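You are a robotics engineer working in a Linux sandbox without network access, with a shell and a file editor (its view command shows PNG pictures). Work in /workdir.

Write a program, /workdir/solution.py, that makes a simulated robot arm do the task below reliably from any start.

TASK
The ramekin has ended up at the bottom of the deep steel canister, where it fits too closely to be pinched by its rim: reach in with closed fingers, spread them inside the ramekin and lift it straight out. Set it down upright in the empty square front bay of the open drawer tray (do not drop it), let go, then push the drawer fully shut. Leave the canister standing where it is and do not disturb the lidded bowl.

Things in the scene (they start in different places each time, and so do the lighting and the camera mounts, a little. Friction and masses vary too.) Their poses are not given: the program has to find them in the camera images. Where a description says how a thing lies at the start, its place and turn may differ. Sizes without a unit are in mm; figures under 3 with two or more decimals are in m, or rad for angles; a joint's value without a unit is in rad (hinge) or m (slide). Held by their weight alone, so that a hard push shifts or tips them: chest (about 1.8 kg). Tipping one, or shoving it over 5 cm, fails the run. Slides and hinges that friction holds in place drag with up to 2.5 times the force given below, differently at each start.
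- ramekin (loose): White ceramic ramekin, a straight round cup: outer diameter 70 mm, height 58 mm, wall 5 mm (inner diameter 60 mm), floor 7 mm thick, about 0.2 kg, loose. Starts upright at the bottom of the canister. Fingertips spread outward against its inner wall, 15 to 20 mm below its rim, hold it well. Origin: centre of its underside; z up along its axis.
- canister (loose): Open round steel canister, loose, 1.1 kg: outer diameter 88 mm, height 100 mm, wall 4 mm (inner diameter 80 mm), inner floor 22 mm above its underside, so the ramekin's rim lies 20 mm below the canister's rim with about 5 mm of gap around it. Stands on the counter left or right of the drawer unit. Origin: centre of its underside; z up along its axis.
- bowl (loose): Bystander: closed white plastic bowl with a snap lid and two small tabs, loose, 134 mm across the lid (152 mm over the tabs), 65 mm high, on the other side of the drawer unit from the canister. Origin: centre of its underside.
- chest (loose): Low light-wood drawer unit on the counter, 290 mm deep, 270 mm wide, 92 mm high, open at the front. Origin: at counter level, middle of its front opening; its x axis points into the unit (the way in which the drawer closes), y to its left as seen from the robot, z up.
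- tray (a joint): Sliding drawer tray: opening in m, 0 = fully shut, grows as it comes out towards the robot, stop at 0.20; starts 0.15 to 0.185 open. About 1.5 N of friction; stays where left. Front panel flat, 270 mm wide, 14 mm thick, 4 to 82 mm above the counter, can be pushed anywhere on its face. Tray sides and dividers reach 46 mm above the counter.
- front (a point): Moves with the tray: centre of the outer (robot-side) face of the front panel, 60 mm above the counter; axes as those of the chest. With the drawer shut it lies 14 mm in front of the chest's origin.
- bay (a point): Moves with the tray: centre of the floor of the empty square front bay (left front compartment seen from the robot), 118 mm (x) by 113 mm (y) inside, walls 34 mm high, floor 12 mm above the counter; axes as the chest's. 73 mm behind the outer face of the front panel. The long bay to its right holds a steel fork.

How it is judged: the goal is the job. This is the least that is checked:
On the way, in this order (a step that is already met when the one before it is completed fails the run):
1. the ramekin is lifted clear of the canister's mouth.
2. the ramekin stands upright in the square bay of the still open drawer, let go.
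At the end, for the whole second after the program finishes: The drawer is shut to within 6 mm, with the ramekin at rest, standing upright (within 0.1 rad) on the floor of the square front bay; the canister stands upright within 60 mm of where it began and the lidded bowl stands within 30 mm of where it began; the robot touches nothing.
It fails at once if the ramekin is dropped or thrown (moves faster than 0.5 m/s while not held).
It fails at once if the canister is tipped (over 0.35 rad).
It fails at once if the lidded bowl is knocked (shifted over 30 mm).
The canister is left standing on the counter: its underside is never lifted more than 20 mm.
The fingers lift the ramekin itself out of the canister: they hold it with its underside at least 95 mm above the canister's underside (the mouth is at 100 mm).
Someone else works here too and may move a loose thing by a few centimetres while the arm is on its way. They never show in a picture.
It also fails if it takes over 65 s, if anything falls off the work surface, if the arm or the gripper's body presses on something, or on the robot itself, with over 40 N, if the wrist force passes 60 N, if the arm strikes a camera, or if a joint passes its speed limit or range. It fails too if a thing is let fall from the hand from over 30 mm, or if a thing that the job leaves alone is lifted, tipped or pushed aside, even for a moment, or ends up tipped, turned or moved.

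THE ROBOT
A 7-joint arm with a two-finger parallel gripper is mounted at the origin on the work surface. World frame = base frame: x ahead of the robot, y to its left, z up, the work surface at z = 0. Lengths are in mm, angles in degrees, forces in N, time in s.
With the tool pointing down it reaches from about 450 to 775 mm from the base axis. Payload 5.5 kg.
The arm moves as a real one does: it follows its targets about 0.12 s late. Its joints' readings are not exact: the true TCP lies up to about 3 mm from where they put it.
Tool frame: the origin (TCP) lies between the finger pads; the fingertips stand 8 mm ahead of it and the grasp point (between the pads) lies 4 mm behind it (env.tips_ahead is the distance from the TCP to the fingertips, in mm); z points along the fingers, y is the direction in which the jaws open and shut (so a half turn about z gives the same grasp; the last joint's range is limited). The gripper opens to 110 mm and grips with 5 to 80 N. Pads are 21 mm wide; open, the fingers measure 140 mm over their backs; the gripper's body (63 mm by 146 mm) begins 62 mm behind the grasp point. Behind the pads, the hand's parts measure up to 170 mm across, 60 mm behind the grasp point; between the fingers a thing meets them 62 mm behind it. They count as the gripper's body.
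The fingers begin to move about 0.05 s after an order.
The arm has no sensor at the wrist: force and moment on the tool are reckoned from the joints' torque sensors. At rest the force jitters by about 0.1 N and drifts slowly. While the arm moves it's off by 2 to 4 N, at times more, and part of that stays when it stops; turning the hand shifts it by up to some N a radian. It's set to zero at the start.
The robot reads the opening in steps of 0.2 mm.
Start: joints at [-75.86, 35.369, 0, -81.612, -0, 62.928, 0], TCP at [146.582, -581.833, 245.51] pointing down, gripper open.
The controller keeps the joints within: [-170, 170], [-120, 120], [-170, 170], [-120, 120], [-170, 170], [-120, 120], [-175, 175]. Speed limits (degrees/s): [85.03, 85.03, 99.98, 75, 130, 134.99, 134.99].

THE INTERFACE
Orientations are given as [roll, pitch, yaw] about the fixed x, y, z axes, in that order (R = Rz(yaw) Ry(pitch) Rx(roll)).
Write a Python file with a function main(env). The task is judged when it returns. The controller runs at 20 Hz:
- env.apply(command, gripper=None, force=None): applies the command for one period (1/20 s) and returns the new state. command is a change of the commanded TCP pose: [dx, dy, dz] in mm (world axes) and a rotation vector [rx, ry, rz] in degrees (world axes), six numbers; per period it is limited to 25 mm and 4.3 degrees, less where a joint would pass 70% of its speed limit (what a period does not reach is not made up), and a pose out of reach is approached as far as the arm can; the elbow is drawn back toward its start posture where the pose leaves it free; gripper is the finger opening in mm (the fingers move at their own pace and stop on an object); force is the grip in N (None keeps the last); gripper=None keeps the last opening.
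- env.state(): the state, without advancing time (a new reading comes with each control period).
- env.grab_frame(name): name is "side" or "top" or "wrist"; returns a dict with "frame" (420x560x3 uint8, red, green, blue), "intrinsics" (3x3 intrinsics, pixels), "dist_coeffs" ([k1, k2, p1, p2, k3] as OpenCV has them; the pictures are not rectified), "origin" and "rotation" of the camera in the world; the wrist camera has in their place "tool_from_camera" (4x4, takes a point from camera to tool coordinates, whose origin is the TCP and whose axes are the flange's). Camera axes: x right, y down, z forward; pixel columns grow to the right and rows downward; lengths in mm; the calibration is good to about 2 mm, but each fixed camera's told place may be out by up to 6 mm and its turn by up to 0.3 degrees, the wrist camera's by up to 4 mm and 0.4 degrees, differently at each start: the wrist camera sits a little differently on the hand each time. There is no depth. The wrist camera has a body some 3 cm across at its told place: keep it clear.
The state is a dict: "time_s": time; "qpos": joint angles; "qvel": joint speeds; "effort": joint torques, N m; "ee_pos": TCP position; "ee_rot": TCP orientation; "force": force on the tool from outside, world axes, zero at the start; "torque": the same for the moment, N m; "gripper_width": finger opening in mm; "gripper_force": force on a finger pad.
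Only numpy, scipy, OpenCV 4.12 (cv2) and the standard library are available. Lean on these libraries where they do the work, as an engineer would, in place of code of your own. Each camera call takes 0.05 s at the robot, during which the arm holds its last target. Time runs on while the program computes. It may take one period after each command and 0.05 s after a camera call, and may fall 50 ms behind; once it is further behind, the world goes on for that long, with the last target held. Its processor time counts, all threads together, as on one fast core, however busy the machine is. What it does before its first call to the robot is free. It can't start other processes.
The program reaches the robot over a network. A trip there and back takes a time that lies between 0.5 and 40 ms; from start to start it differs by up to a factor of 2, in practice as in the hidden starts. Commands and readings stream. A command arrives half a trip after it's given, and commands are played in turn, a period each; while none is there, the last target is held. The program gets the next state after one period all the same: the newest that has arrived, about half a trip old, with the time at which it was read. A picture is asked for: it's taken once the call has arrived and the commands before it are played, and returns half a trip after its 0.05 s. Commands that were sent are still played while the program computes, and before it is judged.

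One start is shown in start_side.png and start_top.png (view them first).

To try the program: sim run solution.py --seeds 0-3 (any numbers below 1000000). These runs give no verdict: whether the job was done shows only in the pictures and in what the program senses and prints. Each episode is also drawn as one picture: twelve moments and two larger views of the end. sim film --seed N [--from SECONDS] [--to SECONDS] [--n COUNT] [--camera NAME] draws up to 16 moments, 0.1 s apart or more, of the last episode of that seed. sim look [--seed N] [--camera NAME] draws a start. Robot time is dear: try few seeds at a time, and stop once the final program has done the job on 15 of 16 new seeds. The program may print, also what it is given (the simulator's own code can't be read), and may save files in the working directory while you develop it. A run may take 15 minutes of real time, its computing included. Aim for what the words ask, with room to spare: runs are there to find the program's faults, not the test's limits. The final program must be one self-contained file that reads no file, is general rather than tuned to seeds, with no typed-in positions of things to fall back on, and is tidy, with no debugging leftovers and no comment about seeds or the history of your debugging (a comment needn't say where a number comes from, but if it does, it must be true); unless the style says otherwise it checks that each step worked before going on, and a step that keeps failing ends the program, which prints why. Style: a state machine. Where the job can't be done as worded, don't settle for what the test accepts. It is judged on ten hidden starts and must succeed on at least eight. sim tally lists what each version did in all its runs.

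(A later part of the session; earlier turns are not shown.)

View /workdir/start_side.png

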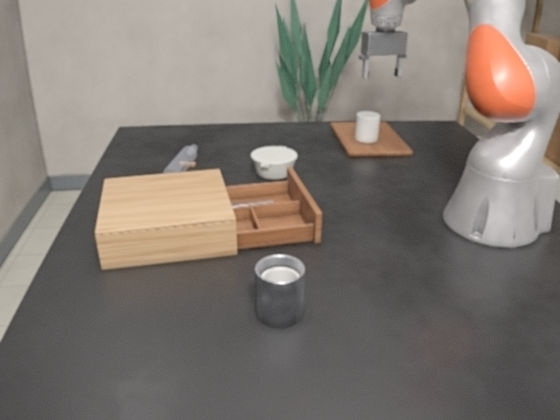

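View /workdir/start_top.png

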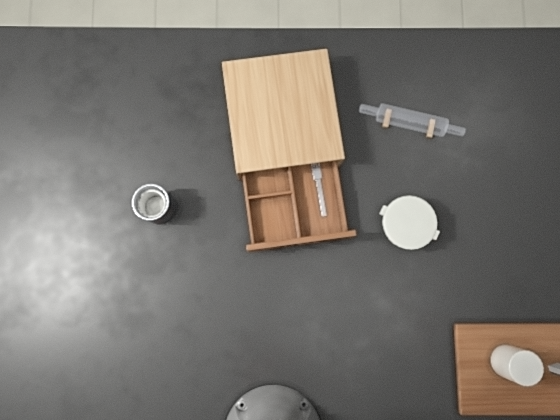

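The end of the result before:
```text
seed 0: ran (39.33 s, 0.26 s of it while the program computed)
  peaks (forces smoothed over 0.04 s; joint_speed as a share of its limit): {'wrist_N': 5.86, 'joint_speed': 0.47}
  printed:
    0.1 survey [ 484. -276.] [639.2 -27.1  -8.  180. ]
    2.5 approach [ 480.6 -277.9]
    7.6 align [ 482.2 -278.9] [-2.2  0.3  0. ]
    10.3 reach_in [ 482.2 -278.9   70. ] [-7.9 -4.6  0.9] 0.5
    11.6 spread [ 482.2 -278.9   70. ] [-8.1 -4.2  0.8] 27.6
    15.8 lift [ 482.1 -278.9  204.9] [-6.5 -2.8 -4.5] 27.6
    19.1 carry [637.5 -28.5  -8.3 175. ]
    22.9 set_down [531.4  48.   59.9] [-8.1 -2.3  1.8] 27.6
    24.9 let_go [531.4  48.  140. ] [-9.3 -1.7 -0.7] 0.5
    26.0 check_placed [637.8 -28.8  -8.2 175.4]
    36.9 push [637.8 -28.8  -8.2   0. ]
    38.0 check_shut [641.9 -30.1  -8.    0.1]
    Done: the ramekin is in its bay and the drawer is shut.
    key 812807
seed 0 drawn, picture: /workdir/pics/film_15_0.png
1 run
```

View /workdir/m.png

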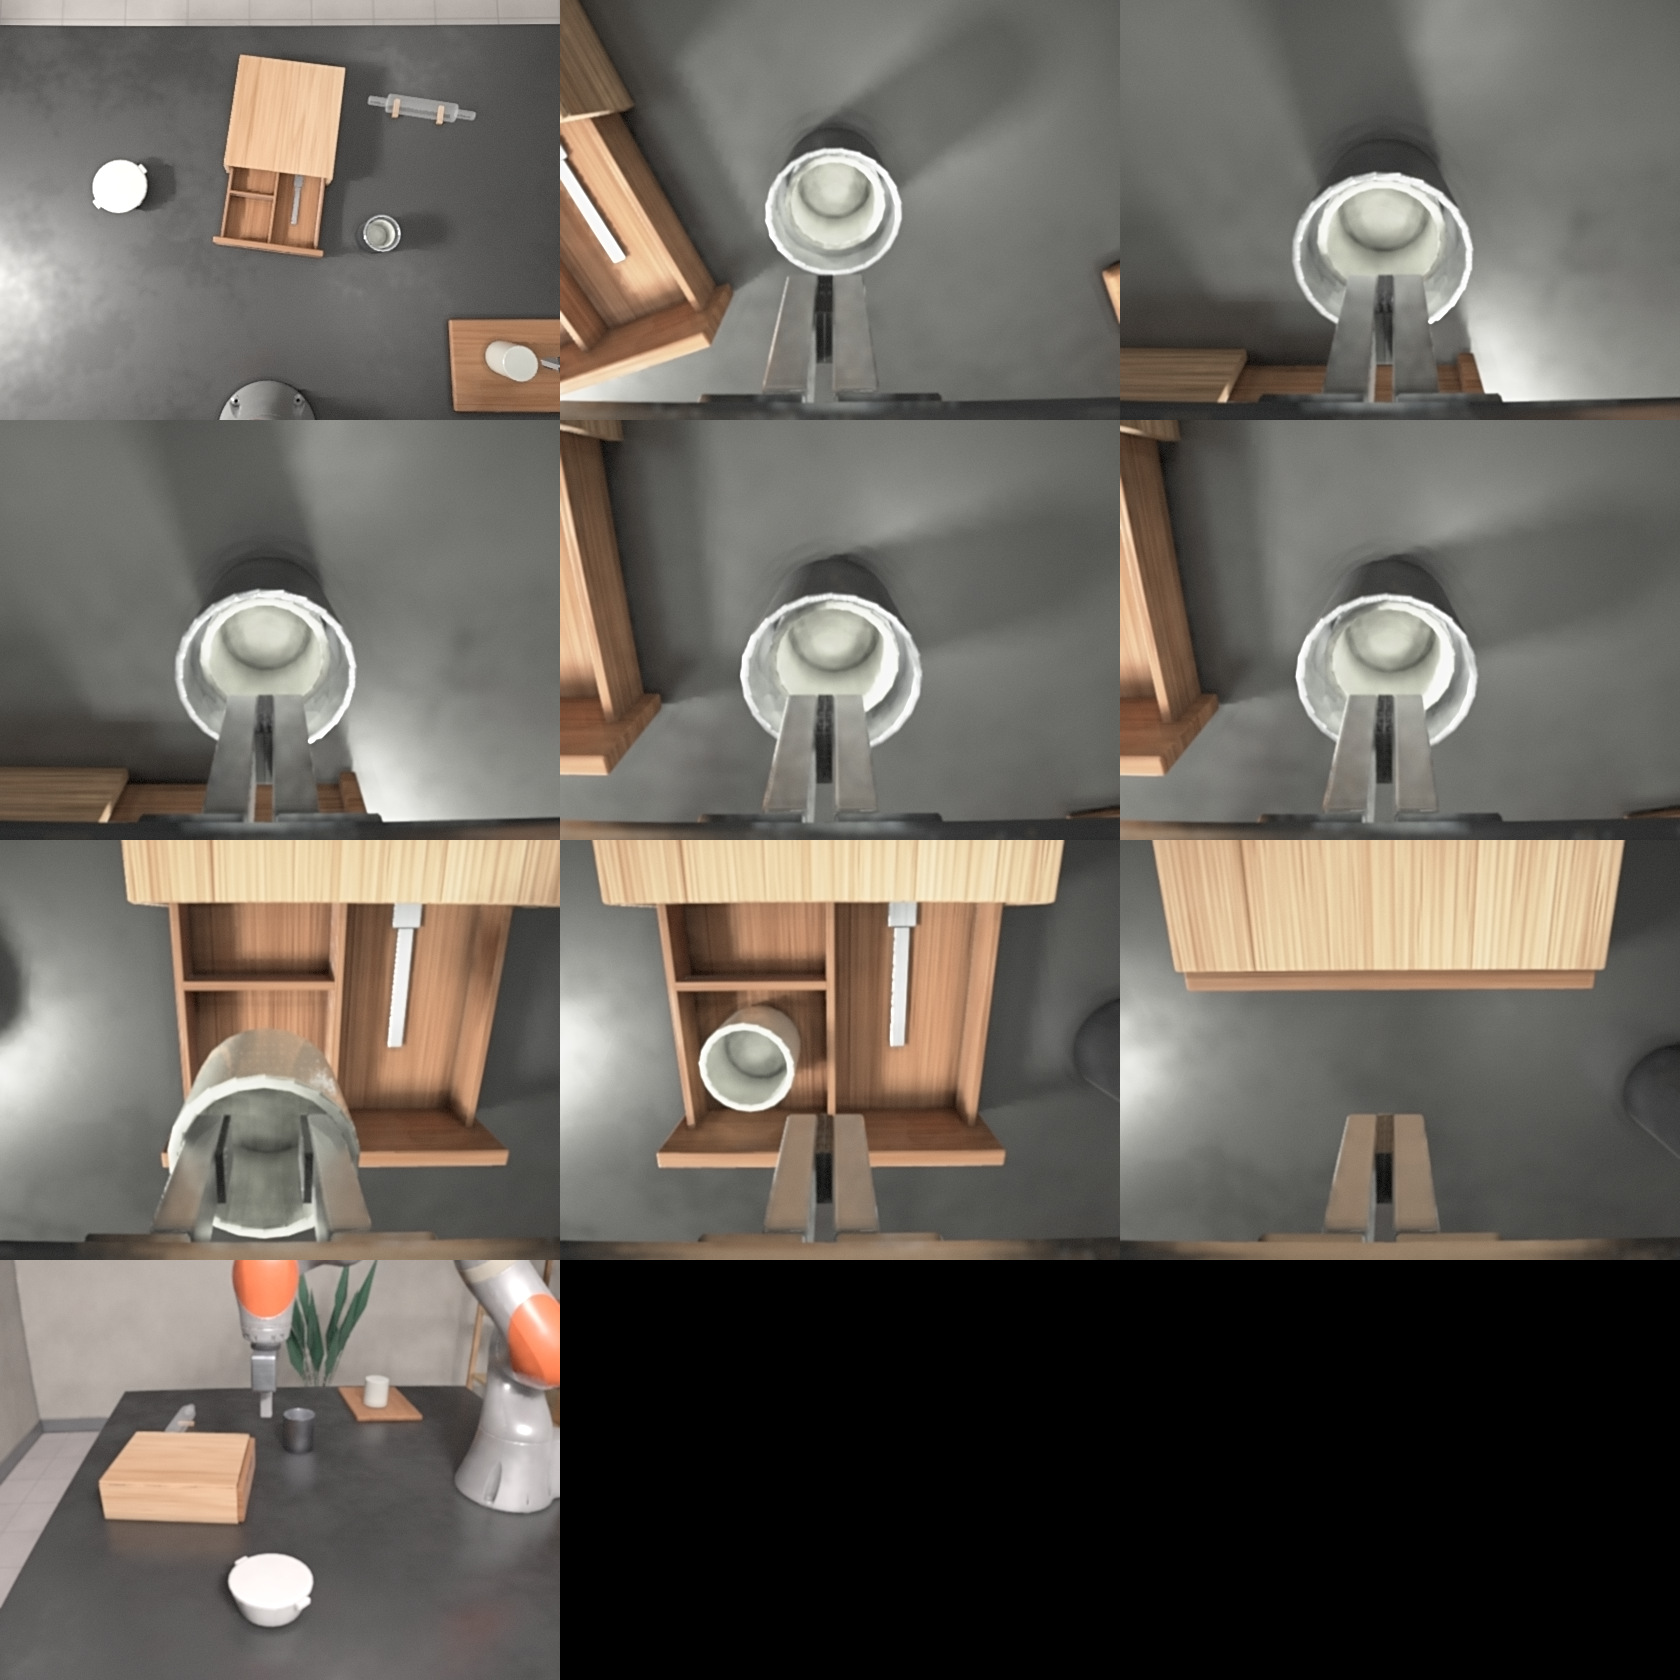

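```bash
cd /workdir; cat > tr.py <<'E'
import pickle,sys,numpy as np
np.set_printoptions(precision=1,suppress=True,linewidth=200)
log,_=pickle.load(open(f"data/run_{sys.argv[1]}.pkl","rb"))
for n,s,t in log[::int(sys.argv[2])]:
    if n in sys.argv[3:]: print(n[:5],"%.2f"%s["time_s"],s["ee_pos"],t-s["ee_pos"],s["force"],"%.1f %.1f"%(s["gripper_width"],s["gripper_force"]))
E
python3 tr.py 812807 3 reach_in spread lift set_down let_go push; python3 tr.py 812807 1 push | tail -65 | head -35
```

```text
reach 7.62 [ 482.2 -278.9  140. ] [ 0. -0.  0.] [-7.7 -2.3 -1.6] 0.5 0.0
reach 7.78 [ 482.2 -278.9  140. ] [ 0. -0.  0.] [-7.6 -2.2 -1.4] 0.5 0.0
reach 7.92 [ 482.3 -278.9  139.6] [-0.  -0.  -0.5] [-7.3 -2.4 -1.4] 0.5 0.0
reach 8.07 [ 482.3 -278.9  137.6] [-0.  -0.  -1.2] [-6.9 -2.  -0.5] 0.5 0.0
reach 8.22 [ 482.3 -278.9  133.9] [-0.  -0.  -1.9] [-8.3 -2.8  0.7] 0.5 0.0
reach 8.38 [ 482.3 -278.9  128.8] [-0.   0.  -2.5] [-8.5 -3.5  0.5] 0.5 0.0
reach 8.53 [ 482.3 -278.9  122.3] [-0. -0. -3.] [-7.9 -3.1  0.1] 0.5 0.0
reach 8.68 [ 482.2 -278.9  115. ] [-0.  -0.  -3.3] [-8.2 -3.1  0.1] 0.5 0.0
reach 8.82 [ 482.2 -278.9  107.1] [-0.  -0.  -3.5] [-8.1 -2.2 -0.4] 0.5 0.0
reach 8.97 [ 482.2 -278.9   99.1] [-0.  -0.  -3.4] [-8.  -4.3  0.4] 0.5 0.0
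reach 9.12 [ 482.2 -278.9   91.5] [-0.  -0.  -3.2] [-8.6 -3.   0.2] 0.5 0.0
reach 9.28 [ 482.2 -278.9   84.5] [ 0.  -0.  -2.8] [-8.3 -2.5  1.6] 0.5 0.0
reach 9.43 [ 482.2 -278.9   78.6] [ 0.  -0.  -2.2] [-8.6 -3.2 -0.6] 0.5 0.0
reach 9.57 [ 482.2 -278.9   74.1] [ 0.  -0.  -1.6] [-8.4 -3.1 -0.4] 0.5 0.0
reach 9.72 [ 482.2 -278.9   71.3] [ 0.  -0.  -0.8] [-8.  -4.4 -0.4] 0.5 0.0
reach 9.88 [ 482.2 -278.9   70.1] [ 0.  -0.  -0.1] [-7.9 -4.2  0.4] 0.5 0.0
reach 10.03 [ 482.2 -278.9   70. ] [ 0. -0. -0.] [-8.1 -4.5  0.5] 0.5 0.0
reach 10.18 [ 482.2 -278.9   70. ] [ 0. -0.  0.] [-7.9 -4.5  0.8] 0.5 0.0
sprea 10.32 [ 482.2 -278.9   70. ] [ 0. -0.  0.] [-8.1 -4.4  1. ] 0.5 0.0
sprea 10.47 [ 482.2 -278.9   70. ] [ 0. -0.  0.] [-8.  -4.6  0.9] 4.8 0.0
sprea 10.62 [ 482.2 -278.9   70. ] [ 0. -0.  0.] [-8.1 -4.4  0.9] 10.6 0.0
sprea 10.78 [ 482.2 -278.9   70. ] [ 0. -0.  0.] [-7.9 -4.3  0.9] 16.7 0.0
sprea 10.93 [ 482.2 -278.9   70. ] [ 0. -0.  0.] [-8.1 -4.4  0.8] 22.7 0.0
sprea 11.07 [ 482.2 -278.9   70. ] [ 0.  0. -0.] [-8.1 -4.5  0.7] 27.1 11.3
sprea 11.22 [ 482.2 -278.9   70. ] [ 0. -0.  0.] [-7.8 -4.2  0.7] 27.6 32.7
sprea 11.38 [ 482.2 -278.9   70. ] [ 0. -0. -0.] [-8.1 -4.4  0.5] 27.6 32.7
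sprea 11.53 [ 482.2 -278.9   70. ] [-0. -0. -0.] [-8.  -4.3  0.7] 27.6 32.7
lift 11.68 [ 482.2 -278.9   70. ] [ 0. -0.  0.] [-8.1 -4.4  0.6] 27.6 32.7
lift 11.82 [ 482.2 -278.9   70. ] [ 0. -0.  0.] [-7.8 -4.2  0.6] 27.6 32.7
lift 11.97 [ 482.1 -278.9   70.3] [ 0.1 -0.   0.4] [-7.7 -4.5 -2.8] 27.6 32.7
lift 12.12 [ 482.1 -278.9   71.8] [ 0.1 -0.1  1. ] [-7.4 -4.  -3.2] 27.6 32.7
lift 12.28 [ 482.1 -278.9   74.6] [ 0.1 -0.1  1.6] [-9.  -2.5 -3.9] 27.6 32.7
lift 12.43 [ 482.1 -278.9   78.7] [ 0.1 -0.1  2.1] [-8.4 -2.7 -4.3] 27.6 32.7
lift 12.57 [ 482.1 -278.9   84. ] [ 0.1 -0.1  2.6] [-7.3 -2.1 -3.5] 27.6 32.7
lift 12.72 [ 482.1 -278.9   90.3] [ 0.1 -0.1  3. ] [-7.6 -2.3 -3.9] 27.6 32.7
lift 12.88 [ 482.1 -278.9   97.3] [ 0.1 -0.1  3.3] [-7.7 -3.2 -3.5] 27.6 32.7
lift 13.03 [ 482.1 -278.9  104.9] [ 0.1 -0.   3.5] [-7.7 -3.6 -3.5] 27.6 32.7
lift 13.18 [ 482.1 -278.9  112.9] [ 0.1 -0.   3.6] [-8.3 -2.4 -3.6] 27.6 32.7
lift 13.32 [ 482.1 -278.9  121. ] [ 0.1 -0.   3.6] [-9.6 -3.9 -3.5] 27.6 32.7
lift 13.47 [ 482.1 -278.9  128.9] [ 0.1 -0.   3.5] [-9.4 -2.4 -3.8] 27.6 32.7
lift 13.62 [ 482.1 -278.9  136.5] [ 0.1 -0.   3.2] [-7.4 -4.2 -4.2] 27.6 32.7
lift 13.78 [ 482.1 -278.9  143.5] [ 0.1 -0.   2.9] [-7.2 -2.6 -3.9] 27.6 32.7
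lift 13.93 [ 482.1 -278.9  149.6] [ 0.1 -0.   2.5] [-8.8 -2.6 -3.3] 27.6 32.7
lift 14.07 [ 482.1 -278.9  154.7] [ 0.1 -0.   2.1] [-8.5 -2.1 -3.9] 27.6 32.7
lift 14.22 [ 482.1 -278.9  158.7] [ 0.1 -0.   1.5] [-8.8 -2.1 -3.1] 27.6 32.7
lift 14.38 [ 482.1 -278.9  161.3] [ 0.1 -0.   0.9] [-8.5 -2.8 -3.4] 27.6 32.7
lift 14.53 [ 482.1 -278.9  162.7] [ 0.1 -0.   0.3] [-8.3 -3.4 -3.1] 27.6 32.7
lift 14.68 [ 482.1 -278.9  162.9] [ 0.1 -0.   0.1] [-8.2 -3.5 -4. ] 27.6 32.7
lift 14.82 [ 482.1 -278.9  162.9] [ 0.1 -0.   0.1] [-8.3 -3.4 -3.9] 27.6 32.7
lift 14.97 [ 482.1 -278.9  162.9] [ 0.1 -0.   0.1] [-8.3 -3.5 -3.9] 27.6 32.7
lift 15.12 [ 482.  -278.8  164.4] [ 0.2 -0.1  2.6] [-9.3 -3.2 -5. ] 27.6 32.7
lift 15.28 [ 482.  -278.8  176.3] [ 0.1 -0.1  7.7] [-7.7 -3.2 -4.7] 27.6 32.7
lift 15.43 [ 482.2 -278.9  194.1] [-0.  -0.   6.9] [-7.3 -3.1 -2.8] 27.6 32.7
lift 15.57 [ 482.3 -279.   203.7] [-0.1  0.   1.3] [-7.6 -4.1 -2.9] 27.6 32.7
lift 15.72 [ 482.2 -278.9  204.8] [ 0.  -0.   0.2] [-6.4 -3.  -4.2] 27.6 32.7
set_d 19.17 [531.4  48.  154.9] [0.1 0.  0.1] [-6.2 -3.9 -3. ] 27.6 32.7
set_d 19.32 [531.4  48.  154.9] [ 0.1 -0.  -0. ] [-6.5 -4.1 -3. ] 27.6 32.7
set_d 19.47 [531.4  48.  153.5] [ 0.   0.  -1.1] [-6.7 -3.6 -2.6] 27.6 32.7
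set_d 19.62 [531.4  48.  149.4] [ 0.   0.  -2.3] [-6.3 -2.  -1.7] 27.6 32.7
set_d 19.77 [531.4  48.  142.6] [ 0.   0.  -3.3] [-7.7 -2.4 -2. ] 27.6 32.7
set_d 19.92 [531.4  48.  133.7] [ 0.  -0.  -4.2] [-7.4 -3.  -1.9] 27.6 32.7
set_d 20.07 [531.4  48.  123.3] [ 0.1 -0.  -4.7] [-7.3 -1.6 -2.2] 27.6 32.7
set_d 20.22 [531.4  48.  112. ] [ 0.1  0.  -4.9] [-8.4 -3.4 -2.9] 27.6 32.7
set_d 20.37 [531.4  48.  100.7] [ 0.1 -0.  -4.7] [-8.7 -4.5 -2.2] 27.6 32.7
set_d 20.52 [531.4  48.   90. ] [ 0.1  0.  -4.3] [-7.3 -2.8 -3.1] 27.6 32.7
set_d 20.67 [531.3  48.   80.8] [ 0.1  0.  -3.5] [-7.1 -2.2 -3.7] 27.6 32.7
set_d 20.82 [531.3  48.   73.6] [ 0.1 -0.  -2.5] [-8.6 -2.8 -2. ] 27.6 32.7
set_d 20.97 [531.3  48.   69. ] [ 0.1  0.  -1.3] [-8.4 -2.6 -3.3] 27.6 32.7
set_d 21.12 [531.3  48.   67.1] [ 0.1  0.  -0.1] [-8.5 -2.6 -2.9] 27.6 32.7
set_d 21.27 [531.4  48.   66.9] [0.1 0.  0.1] [-8.3 -2.5 -2.3] 27.6 32.7
set_d 21.42 [531.4  48.   66.8] [ 0.1  0.  -0.1] [-8.3 -2.3 -2.2] 27.6 32.7
set_d 21.57 [531.4  48.   66.1] [ 0.1  0.  -0.3] [-8.  -2.1 -3.3] 27.6 32.7
set_d 21.72 [531.4  48.   65.2] [ 0.1 -0.  -0.3] [-7.8 -2.2 -3.5] 27.6 32.7
set_d 21.87 [531.4  48.   64.3] [ 0.1  0.  -0.3] [-7.6 -2.  -2.7] 27.6 32.7
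set_d 22.02 [531.4  48.   63.4] [ 0.1  0.  -0.3] [-7.9 -2.  -2.9] 27.6 32.7
set_d 22.17 [531.4  48.   62.5] [ 0.1  0.  -0.3] [-8.1 -2.3 -2.7] 27.6 32.7
set_d 22.32 [531.4  48.   61.6] [ 0.1 -0.  -0.3] [-8.  -1.8 -2.8] 27.6 32.7
set_d 22.47 [531.4  48.   60.7] [ 0.1 -0.  -0.3] [-7.9 -1.7 -2.9] 27.6 32.7
set_d 22.62 [531.4  48.   59.8] [ 0.1  0.  -0.3] [-9.4 -3.1  3.7] 27.6 32.5
set_d 22.77 [531.4  48.   59.8] [-0.   0.   0.1] [-8.9 -2.8  4.2] 27.6 32.5
set_d 22.92 [531.4  48.   59.9] [-0. -0. -0.] [-8.1 -2.3  1.8] 27.6 32.6
let_g 23.07 [531.4  48.   59.9] [-0.  0. -0.] [-7.7 -2.4 -0.2] 20.1 0.0
let_g 23.22 [531.4  48.   59.8] [ 0. -0.  0.] [-7.6 -2.2 -0.3] 1.0 0.0
let_g 23.37 [531.4  48.   59.8] [0. 0. 0.] [-7.5 -2.3  0. ] 0.5 0.0
let_g 23.52 [531.3  48.   59.8] [ 0. -0.  0.] [-7.7 -2.1 -0.1] 0.5 0.0
let_g 23.67 [531.4  48.   59.8] [ 0. -0.  0.] [-7.6 -2.4 -0.4] 0.5 0.0
let_g 23.82 [531.3  48.   60. ] [0.  0.  0.5] [-7.5 -2.4 -1.1] 0.5 0.0
let_g 23.97 [531.2  48.   65.6] [ 0.1 -0.   4.7] [-9.1 -2.2 -3.8] 0.5 0.0
let_g 24.12 [531.3  48.   80.7] [0.1 0.  8.3] [-7.5 -2.2 -0.7] 0.5 0.0
let_g 24.27 [531.4  48.  101.5] [-0.  -0.   9.4] [-7.9 -3.2 -1.4] 0.5 0.0
let_g 24.42 [531.5  48.  121.8] [-0.1 -0.   7.7] [-8.5 -3.3  0.4] 0.5 0.0
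let_g 24.57 [531.5  48.  135.6] [-0.1 -0.   3.8] [-7.8 -0.9  0.7] 0.5 0.0
let_g 24.72 [531.4  48.  139.7] [-0.1 -0.   0.3] [-9.3 -1.8 -0.4] 0.5 0.0
let_g 24.87 [531.4  48.  140. ] [-0. -0.  0.] [-9.3 -1.7 -0.7] 0.5 0.0
push 26.07 [544.8 -15.  205. ] [ 0. -0.  0.] [-7.8 -2.5  0.9] 0.5 0.0
push 26.22 [540.9 -14.3 202.2] [-4.3  0.7 -3.1] [-7.  -3.6 -0.1] 0.5 0.0
push 26.37 [524.3 -11.6 190.2] [-10.2   1.6  -7.2] [-6.9 -3.6  1. ] 0.5 0.0
push 26.52 [497.   -7.3 170.4] [-13.5   1.9  -9.4] [-6.7 -2.2  0.6] 0.5 0.0
push 26.67 [466.   -2.9 148.1] [-13.2   1.7  -9.1] [-7.8 -2.1 -0.3] 0.5 0.0
push 26.82 [439.6   0.4 129.4] [-9.3  1.1 -6.5] [-8.7 -3.5  0.6] 0.5 0.0
push 26.97 [425.    2.  119.1] [-2.9  0.3 -2.1] [-9.3 -2.3 -0.5] 0.5 0.0
push 27.12 [422.3   2.3 117.1] [-0.2  0.  -0.1] [-6.9 -2.3 -0.4] 0.5 0.0
push 27.27 [422.1   2.3 117. ] [-0.  0. -0.] [-6.6 -2.1  0.1] 0.5 0.0
push 27.42 [422.1   2.3 117. ] [ 0. -0.  0.] [-6.4 -2.2  0.1] 0.5 0.0
push 27.57 [422.1   2.3 116. ] [-0.   0.  -1.1] [-7.  -2.3  1.2] 0.5 0.0
push 27.72 [422.1   2.3 111.6] [-0.   0.  -2.7] [-7.7 -2.5  0.5] 0.5 0.0
push 27.87 [422.1   2.3 103.9] [-0.  -0.  -3.9] [-8.3 -2.1  1.1] 0.5 0.0
push 28.02 [422.1   2.3  94.2] [-0.   0.  -4.4] [-8.3 -2.5  0.9] 0.5 0.0
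push 28.17 [422.1   2.3  84. ] [-0.  -0.  -4.3] [-8.2 -1.9  0. ] 0.5 0.0
push 28.32 [422.1   2.4  75.1] [ 0.  -0.  -3.4] [-7.9 -2.6  0.7] 0.5 0.0
push 28.47 [422.1   2.3  68.9] [ 0.  -0.  -1.9] [-7.1 -2.4 -0. ] 0.5 0.0
push 28.62 [422.    2.3  66.3] [ 0.  -0.  -0.3] [-6.9 -2.8  0.3] 0.5 0.0
push 28.77 [422.1   2.3  66. ] [ 0. -0. -0.] [-6.7 -2.4  0.6] 0.5 0.0
push 28.92 [422.1   2.3  66. ] [ 0. -0.  0.] [-6.8 -2.5  0.5] 0.5 0.0
push 29.07 [422.1   2.3  66. ] [ 0.1 -0.   0. ] [-6.9 -2.6  0.7] 0.5 0.0
push 29.22 [422.7   2.3  66. ] [ 0.5 -0.1  0. ] [-7.2 -2.6  0.1] 0.5 0.0
push 29.37 [424.4   2.   66. ] [ 1.  -0.1  0. ] [-7.6 -2.6  0.4] 0.5 0.0
push 29.52 [427.3   1.6  66. ] [ 1.5 -0.2  0. ] [-8.7 -2.7  0.3] 0.5 0.0
push 29.67 [431.3   1.   66. ] [ 2.  -0.3  0. ] [-8.  -2.7 -1. ] 0.5 0.0
push 29.82 [436.1   0.3  66. ] [ 2.8 -0.4  0. ] [-12.9  -0.2   1.2] 0.5 2.0
push 29.97 [442.2  -0.5  65.9] [ 3.2 -0.5  0.1] [-12.9  -0.6   1.7] 0.5 2.0
push 30.12 [449.2  -1.5  65.9] [ 3.6 -0.6  0.1] [-12.3  -0.5   0.5] 0.5 1.9
push 30.27 [457.1  -2.6  65.9] [ 4.  -0.7  0.1] [-12.   -0.    0.3] 0.5 1.9
push 30.42 [465.8  -3.9  65.9] [ 4.3 -0.7  0.1] [-11.3  -1.   -1.2] 0.5 1.9
push 30.57 [475.   -5.2  65.9] [ 4.5 -0.7  0.1] [-12.2  -1.4  -2.3] 0.5 1.9
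push 30.72 [484.8  -6.6  65.8] [ 4.7 -0.8  0.2] [-12.4  -0.4  -2.1] 0.5 1.8
push 30.87 [494.9  -8.1  65.8] [ 4.9 -0.8  0.2] [-12.3  -1.4  -2.6] 0.5 1.8
push 31.02 [505.2  -9.6  65.8] [ 4.9 -0.8  0.2] [-11.5  -1.1  -3.6] 0.5 1.8
push 31.17 [515.6 -11.1  65.8] [ 5.  -0.8  0.2] [-11.5  -0.7  -3.7] 0.5 1.8
push 31.32 [526.  -12.6  65.8] [ 4.9 -0.8  0.2] [-11.6  -0.6  -4.6] 0.5 1.8
push 31.47 [536.2 -14.   65.8] [ 4.8 -0.8  0.2] [-12.8  -0.3  -4.4] 0.5 1.8
push 31.62 [546.  -15.5  65.8] [ 4.6 -0.8  0.2] [-12.8  -1.4  -3.2] 0.5 1.9
push 31.77 [555.4 -16.8  65.8] [ 4.4 -0.7  0.2] [-12.4  -0.1  -4.8] 0.5 1.9
push 31.92 [564.1 -18.1  65.8] [ 4.1 -0.7  0.2] [-11.1  -0.6  -4.6] 0.5 1.9
push 32.07 [572.2 -19.2  65.8] [ 3.8 -0.7  0.2] [-12.   -0.3  -4.2] 0.5 1.9
push 32.22 [579.5 -20.2  65.8] [ 3.4 -0.6  0.2] [-12.6  -0.4  -4.4] 0.5 1.9
push 32.37 [585.8 -21.2  65.7] [ 3.  -0.5  0.3] [-12.6   0.5  -3.7] 0.5 1.9
push 32.52 [591.1 -21.9  65.7] [ 2.5 -0.5  0.3] [-12.4  -0.7  -5. ] 0.5 1.9
push 32.67 [595.4 -22.5  65.8] [ 2.  -0.4  0.2] [-11.6  -1.7  -3.9] 0.5 1.8
push 32.82 [598.5 -22.9  65.8] [ 1.5 -0.4  0.2] [-12.8  -0.3  -2.7] 0.5 1.8
push 32.97 [600.4 -23.2  65.8] [ 1.  -0.3  0.2] [-13.4  -0.3  -2.8] 0.5 1.8
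push 33.12 [601.2 -23.3  65.8] [ 0.5 -0.2  0.2] [-13.    0.3  -2.2] 0.5 1.8
push 33.27 [601.2 -23.3  65.8] [ 0.4 -0.2  0.2] [-12.9   0.   -2.5] 0.5 1.8
push 33.42 [601.4 -23.3  65.8] [ 0.7 -0.3  0.2] [-13.1   0.1  -2.4] 0.5 1.9
push 33.57 [602.3 -23.5  65.8] [ 0.9 -0.3  0.2] [-13.    0.5  -3.3] 0.5 1.8
push 33.72 [603.5 -23.7  65.8] [ 0.9 -0.3  0.2] [-12.2   0.7  -3.7] 0.5 1.8
push 33.87 [604.7 -23.8  65.8] [ 0.9 -0.3  0.2] [-12.8   0.5  -2.7] 0.5 1.8
push 34.02 [605.9 -24.   65.8] [ 0.9 -0.3  0.2] [-12.7   0.2  -3. ] 0.5 1.8
push 34.17 [607.1 -24.2  65.8] [ 0.9 -0.3  0.2] [-12.3  -0.2  -3. ] 0.5 1.8
push 34.32 [608.3 -24.4  65.8] [ 0.9 -0.3  0.2] [-11.8  -0.3  -3.4] 0.5 1.8
push 34.47 [609.5 -24.5  65.8] [ 0.9 -0.3  0.2] [-11.4  -0.8  -2.9] 0.5 1.8
push 34.62 [610.7 -24.7  65.8] [ 0.9 -0.3  0.2] [-11.6  -0.1  -2.3] 0.5 1.8
push 34.77 [611.8 -24.9  65.8] [ 0.9 -0.3  0.2] [-11.6  -0.   -2.1] 0.5 1.8
push 34.92 [613.  -25.   65.8] [ 0.9 -0.3  0.2] [-11.2  -0.3  -2.3] 0.5 1.8
push 35.07 [614.1 -25.3  65.8] [ 1.  -0.2  0.2] [-13.2  -1.4  -1.6] 0.5 2.6
push 35.22 [615.3 -25.5  65.8] [ 1.  -0.2  0.2] [-13.8  -1.7  -2.2] 0.5 2.7
push 35.37 [616.5 -25.7  65.8] [ 1.  -0.2  0.2] [-12.8  -2.2  -1.8] 0.5 2.5
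push 35.52 [613.5 -25.3  66. ] [-3.8  0.5  0. ] [-6.8 -3.8 -0.9] 0.5 0.0
push 35.67 [606.7 -24.3  66. ] [-1.1  0.1  0. ] [-7.6 -2.9 -0.8] 0.5 0.0
push 35.82 [605.7 -24.1  66. ] [-0.1 -0.  -0. ] [-8.3 -3.1 -0.3] 0.5 0.0
push 35.97 [605.6 -24.1  66.2] [ 0.  -0.   0.6] [-7.9 -3.1 -0.7] 0.5 0.0
push 36.12 [605.5 -24.1  72.8] [ 0.1 -0.   5.5] [-7.3 -3.1 -1.9] 0.5 0.0
push 36.27 [605.6 -24.1  89.9] [ 0.1 -0.   9.2] [-8.8 -2.9 -3. ] 0.5 0.0
push 36.42 [605.7 -24.1 112. ] [-0.1 -0.   9.5] [-8.6 -2.4 -1.2] 0.5 0.0
push 36.57 [605.8 -24.1 130.7] [-0.1  0.   6.1] [-8.1 -2.5  1. ] 0.5 0.0
push 36.72 [605.8 -24.2 139. ] [-0.1  0.   1. ] [-9.1 -2.4 -0.1] 0.5 0.0
push 36.87 [605.7 -24.1 139.9] [-0.  -0.   0.1] [-8.4 -2.8 -0.9] 0.5 0.0
push 33.72 [603.5 -23.7  65.8] [ 0.9 -0.3  0.2] [-12.2   0.7  -3.7] 0.5 1.8
push 33.77 [603.9 -23.7  65.8] [ 0.9 -0.3  0.2] [-12.4   0.8  -3.7] 0.5 1.8
push 33.82 [604.3 -23.8  65.8] [ 0.9 -0.3  0.2] [-12.3   0.8  -3.2] 0.5 1.8
push 33.87 [604.7 -23.8  65.8] [ 0.9 -0.3  0.2] [-12.8   0.5  -2.7] 0.5 1.8
push 33.92 [605.1 -23.9  65.8] [ 0.9 -0.3  0.2] [-12.8  -0.1  -2.4] 0.5 1.8
push 33.97 [605.5 -23.9  65.8] [ 0.9 -0.4  0.2] [-12.8  -0.   -3.3] 0.5 1.8
push 34.02 [605.9 -24.   65.8] [ 0.9 -0.3  0.2] [-12.7   0.2  -3. ] 0.5 1.8
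push 34.07 [606.3 -24.   65.8] [ 0.9 -0.3  0.2] [-12.6  -0.4  -3.3] 0.5 1.8
push 34.12 [606.7 -24.1  65.8] [ 0.9 -0.3  0.2] [-12.4  -0.3  -2.9] 0.5 1.8
push 34.17 [607.1 -24.2  65.8] [ 0.9 -0.3  0.2] [-12.3  -0.2  -3. ] 0.5 1.8
push 34.22 [607.5 -24.2  65.8] [ 0.9 -0.3  0.2] [-12.6  -0.4  -3.3] 0.5 1.8
push 34.27 [607.9 -24.3  65.8] [ 0.9 -0.3  0.2] [-11.9  -0.2  -3. ] 0.5 1.8
push 34.32 [608.3 -24.4  65.8] [ 0.9 -0.3  0.2] [-11.8  -0.3  -3.4] 0.5 1.8
push 34.37 [608.7 -24.4  65.8] [ 0.9 -0.3  0.2] [-11.   -0.7  -3.1] 0.5 1.8
push 34.42 [609.1 -24.5  65.8] [ 0.9 -0.3  0.2] [-11.3  -0.9  -3. ] 0.5 1.8
push 34.47 [609.5 -24.5  65.8] [ 0.9 -0.3  0.2] [-11.4  -0.8  -2.9] 0.5 1.8
push 34.52 [609.9 -24.6  65.8] [ 0.9 -0.3  0.2] [-11.5  -0.7  -2.3] 0.5 1.8
push 34.57 [610.3 -24.6  65.8] [ 0.9 -0.3  0.2] [-11.8  -0.7  -1.9] 0.5 1.8
push 34.62 [610.7 -24.7  65.8] [ 0.9 -0.3  0.2] [-11.6  -0.1  -2.3] 0.5 1.8
push 34.67 [611.  -24.7  65.8] [ 0.9 -0.3  0.2] [-11.4   0.4  -1.5] 0.5 1.8
push 34.72 [611.5 -24.8  65.8] [ 0.9 -0.3  0.2] [-11.6   0.3  -1.6] 0.5 1.8
push 34.77 [611.8 -24.9  65.8] [ 0.9 -0.3  0.2] [-11.6  -0.   -2.1] 0.5 1.8
push 34.82 [612.2 -24.9  65.8] [ 0.9 -0.3  0.2] [-11.7  -0.3  -1.6] 0.5 1.8
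push 34.87 [612.6 -25.   65.8] [ 0.9 -0.3  0.2] [-11.5  -0.2  -2.1] 0.5 1.8
push 34.92 [613.  -25.   65.8] [ 0.9 -0.3  0.2] [-11.2  -0.3  -2.3] 0.5 1.8
push 34.97 [613.4 -25.1  65.8] [ 0.9 -0.3  0.2] [-12.6  -0.8  -2.3] 0.5 2.5
push 35.02 [613.7 -25.2  65.8] [ 1.  -0.2  0.2] [-13.3  -1.2  -1.5] 0.5 2.7
push 35.07 [614.1 -25.3  65.8] [ 1.  -0.2  0.2] [-13.2  -1.4  -1.6] 0.5 2.6
push 35.12 [614.5 -25.4  65.8] [ 1.  -0.2  0.2] [-12.8  -1.6  -1.9] 0.5 2.7
push 35.17 [614.9 -25.5  65.8] [ 1.  -0.2  0.2] [-13.5  -1.4  -2.1] 0.5 2.7
push 35.22 [615.3 -25.5  65.8] [ 1.  -0.2  0.2] [-13.8  -1.7  -2.2] 0.5 2.7
push 35.27 [615.7 -25.6  65.8] [ 1.  -0.2  0.2] [-13.6  -2.   -1.7] 0.5 2.7
push 35.32 [616.1 -25.6  65.8] [ 1.  -0.2  0.2] [-14.   -1.7  -1.7] 0.5 2.7
push 35.37 [616.5 -25.7  65.8] [ 1.  -0.2  0.2] [-12.8  -2.2  -1.8] 0.5 2.5
push 35.42 [616.5 -25.7  65.8] [-0.2 -0.   0.2] [-9.  -3.  -2.5] 0.5 0.6
```

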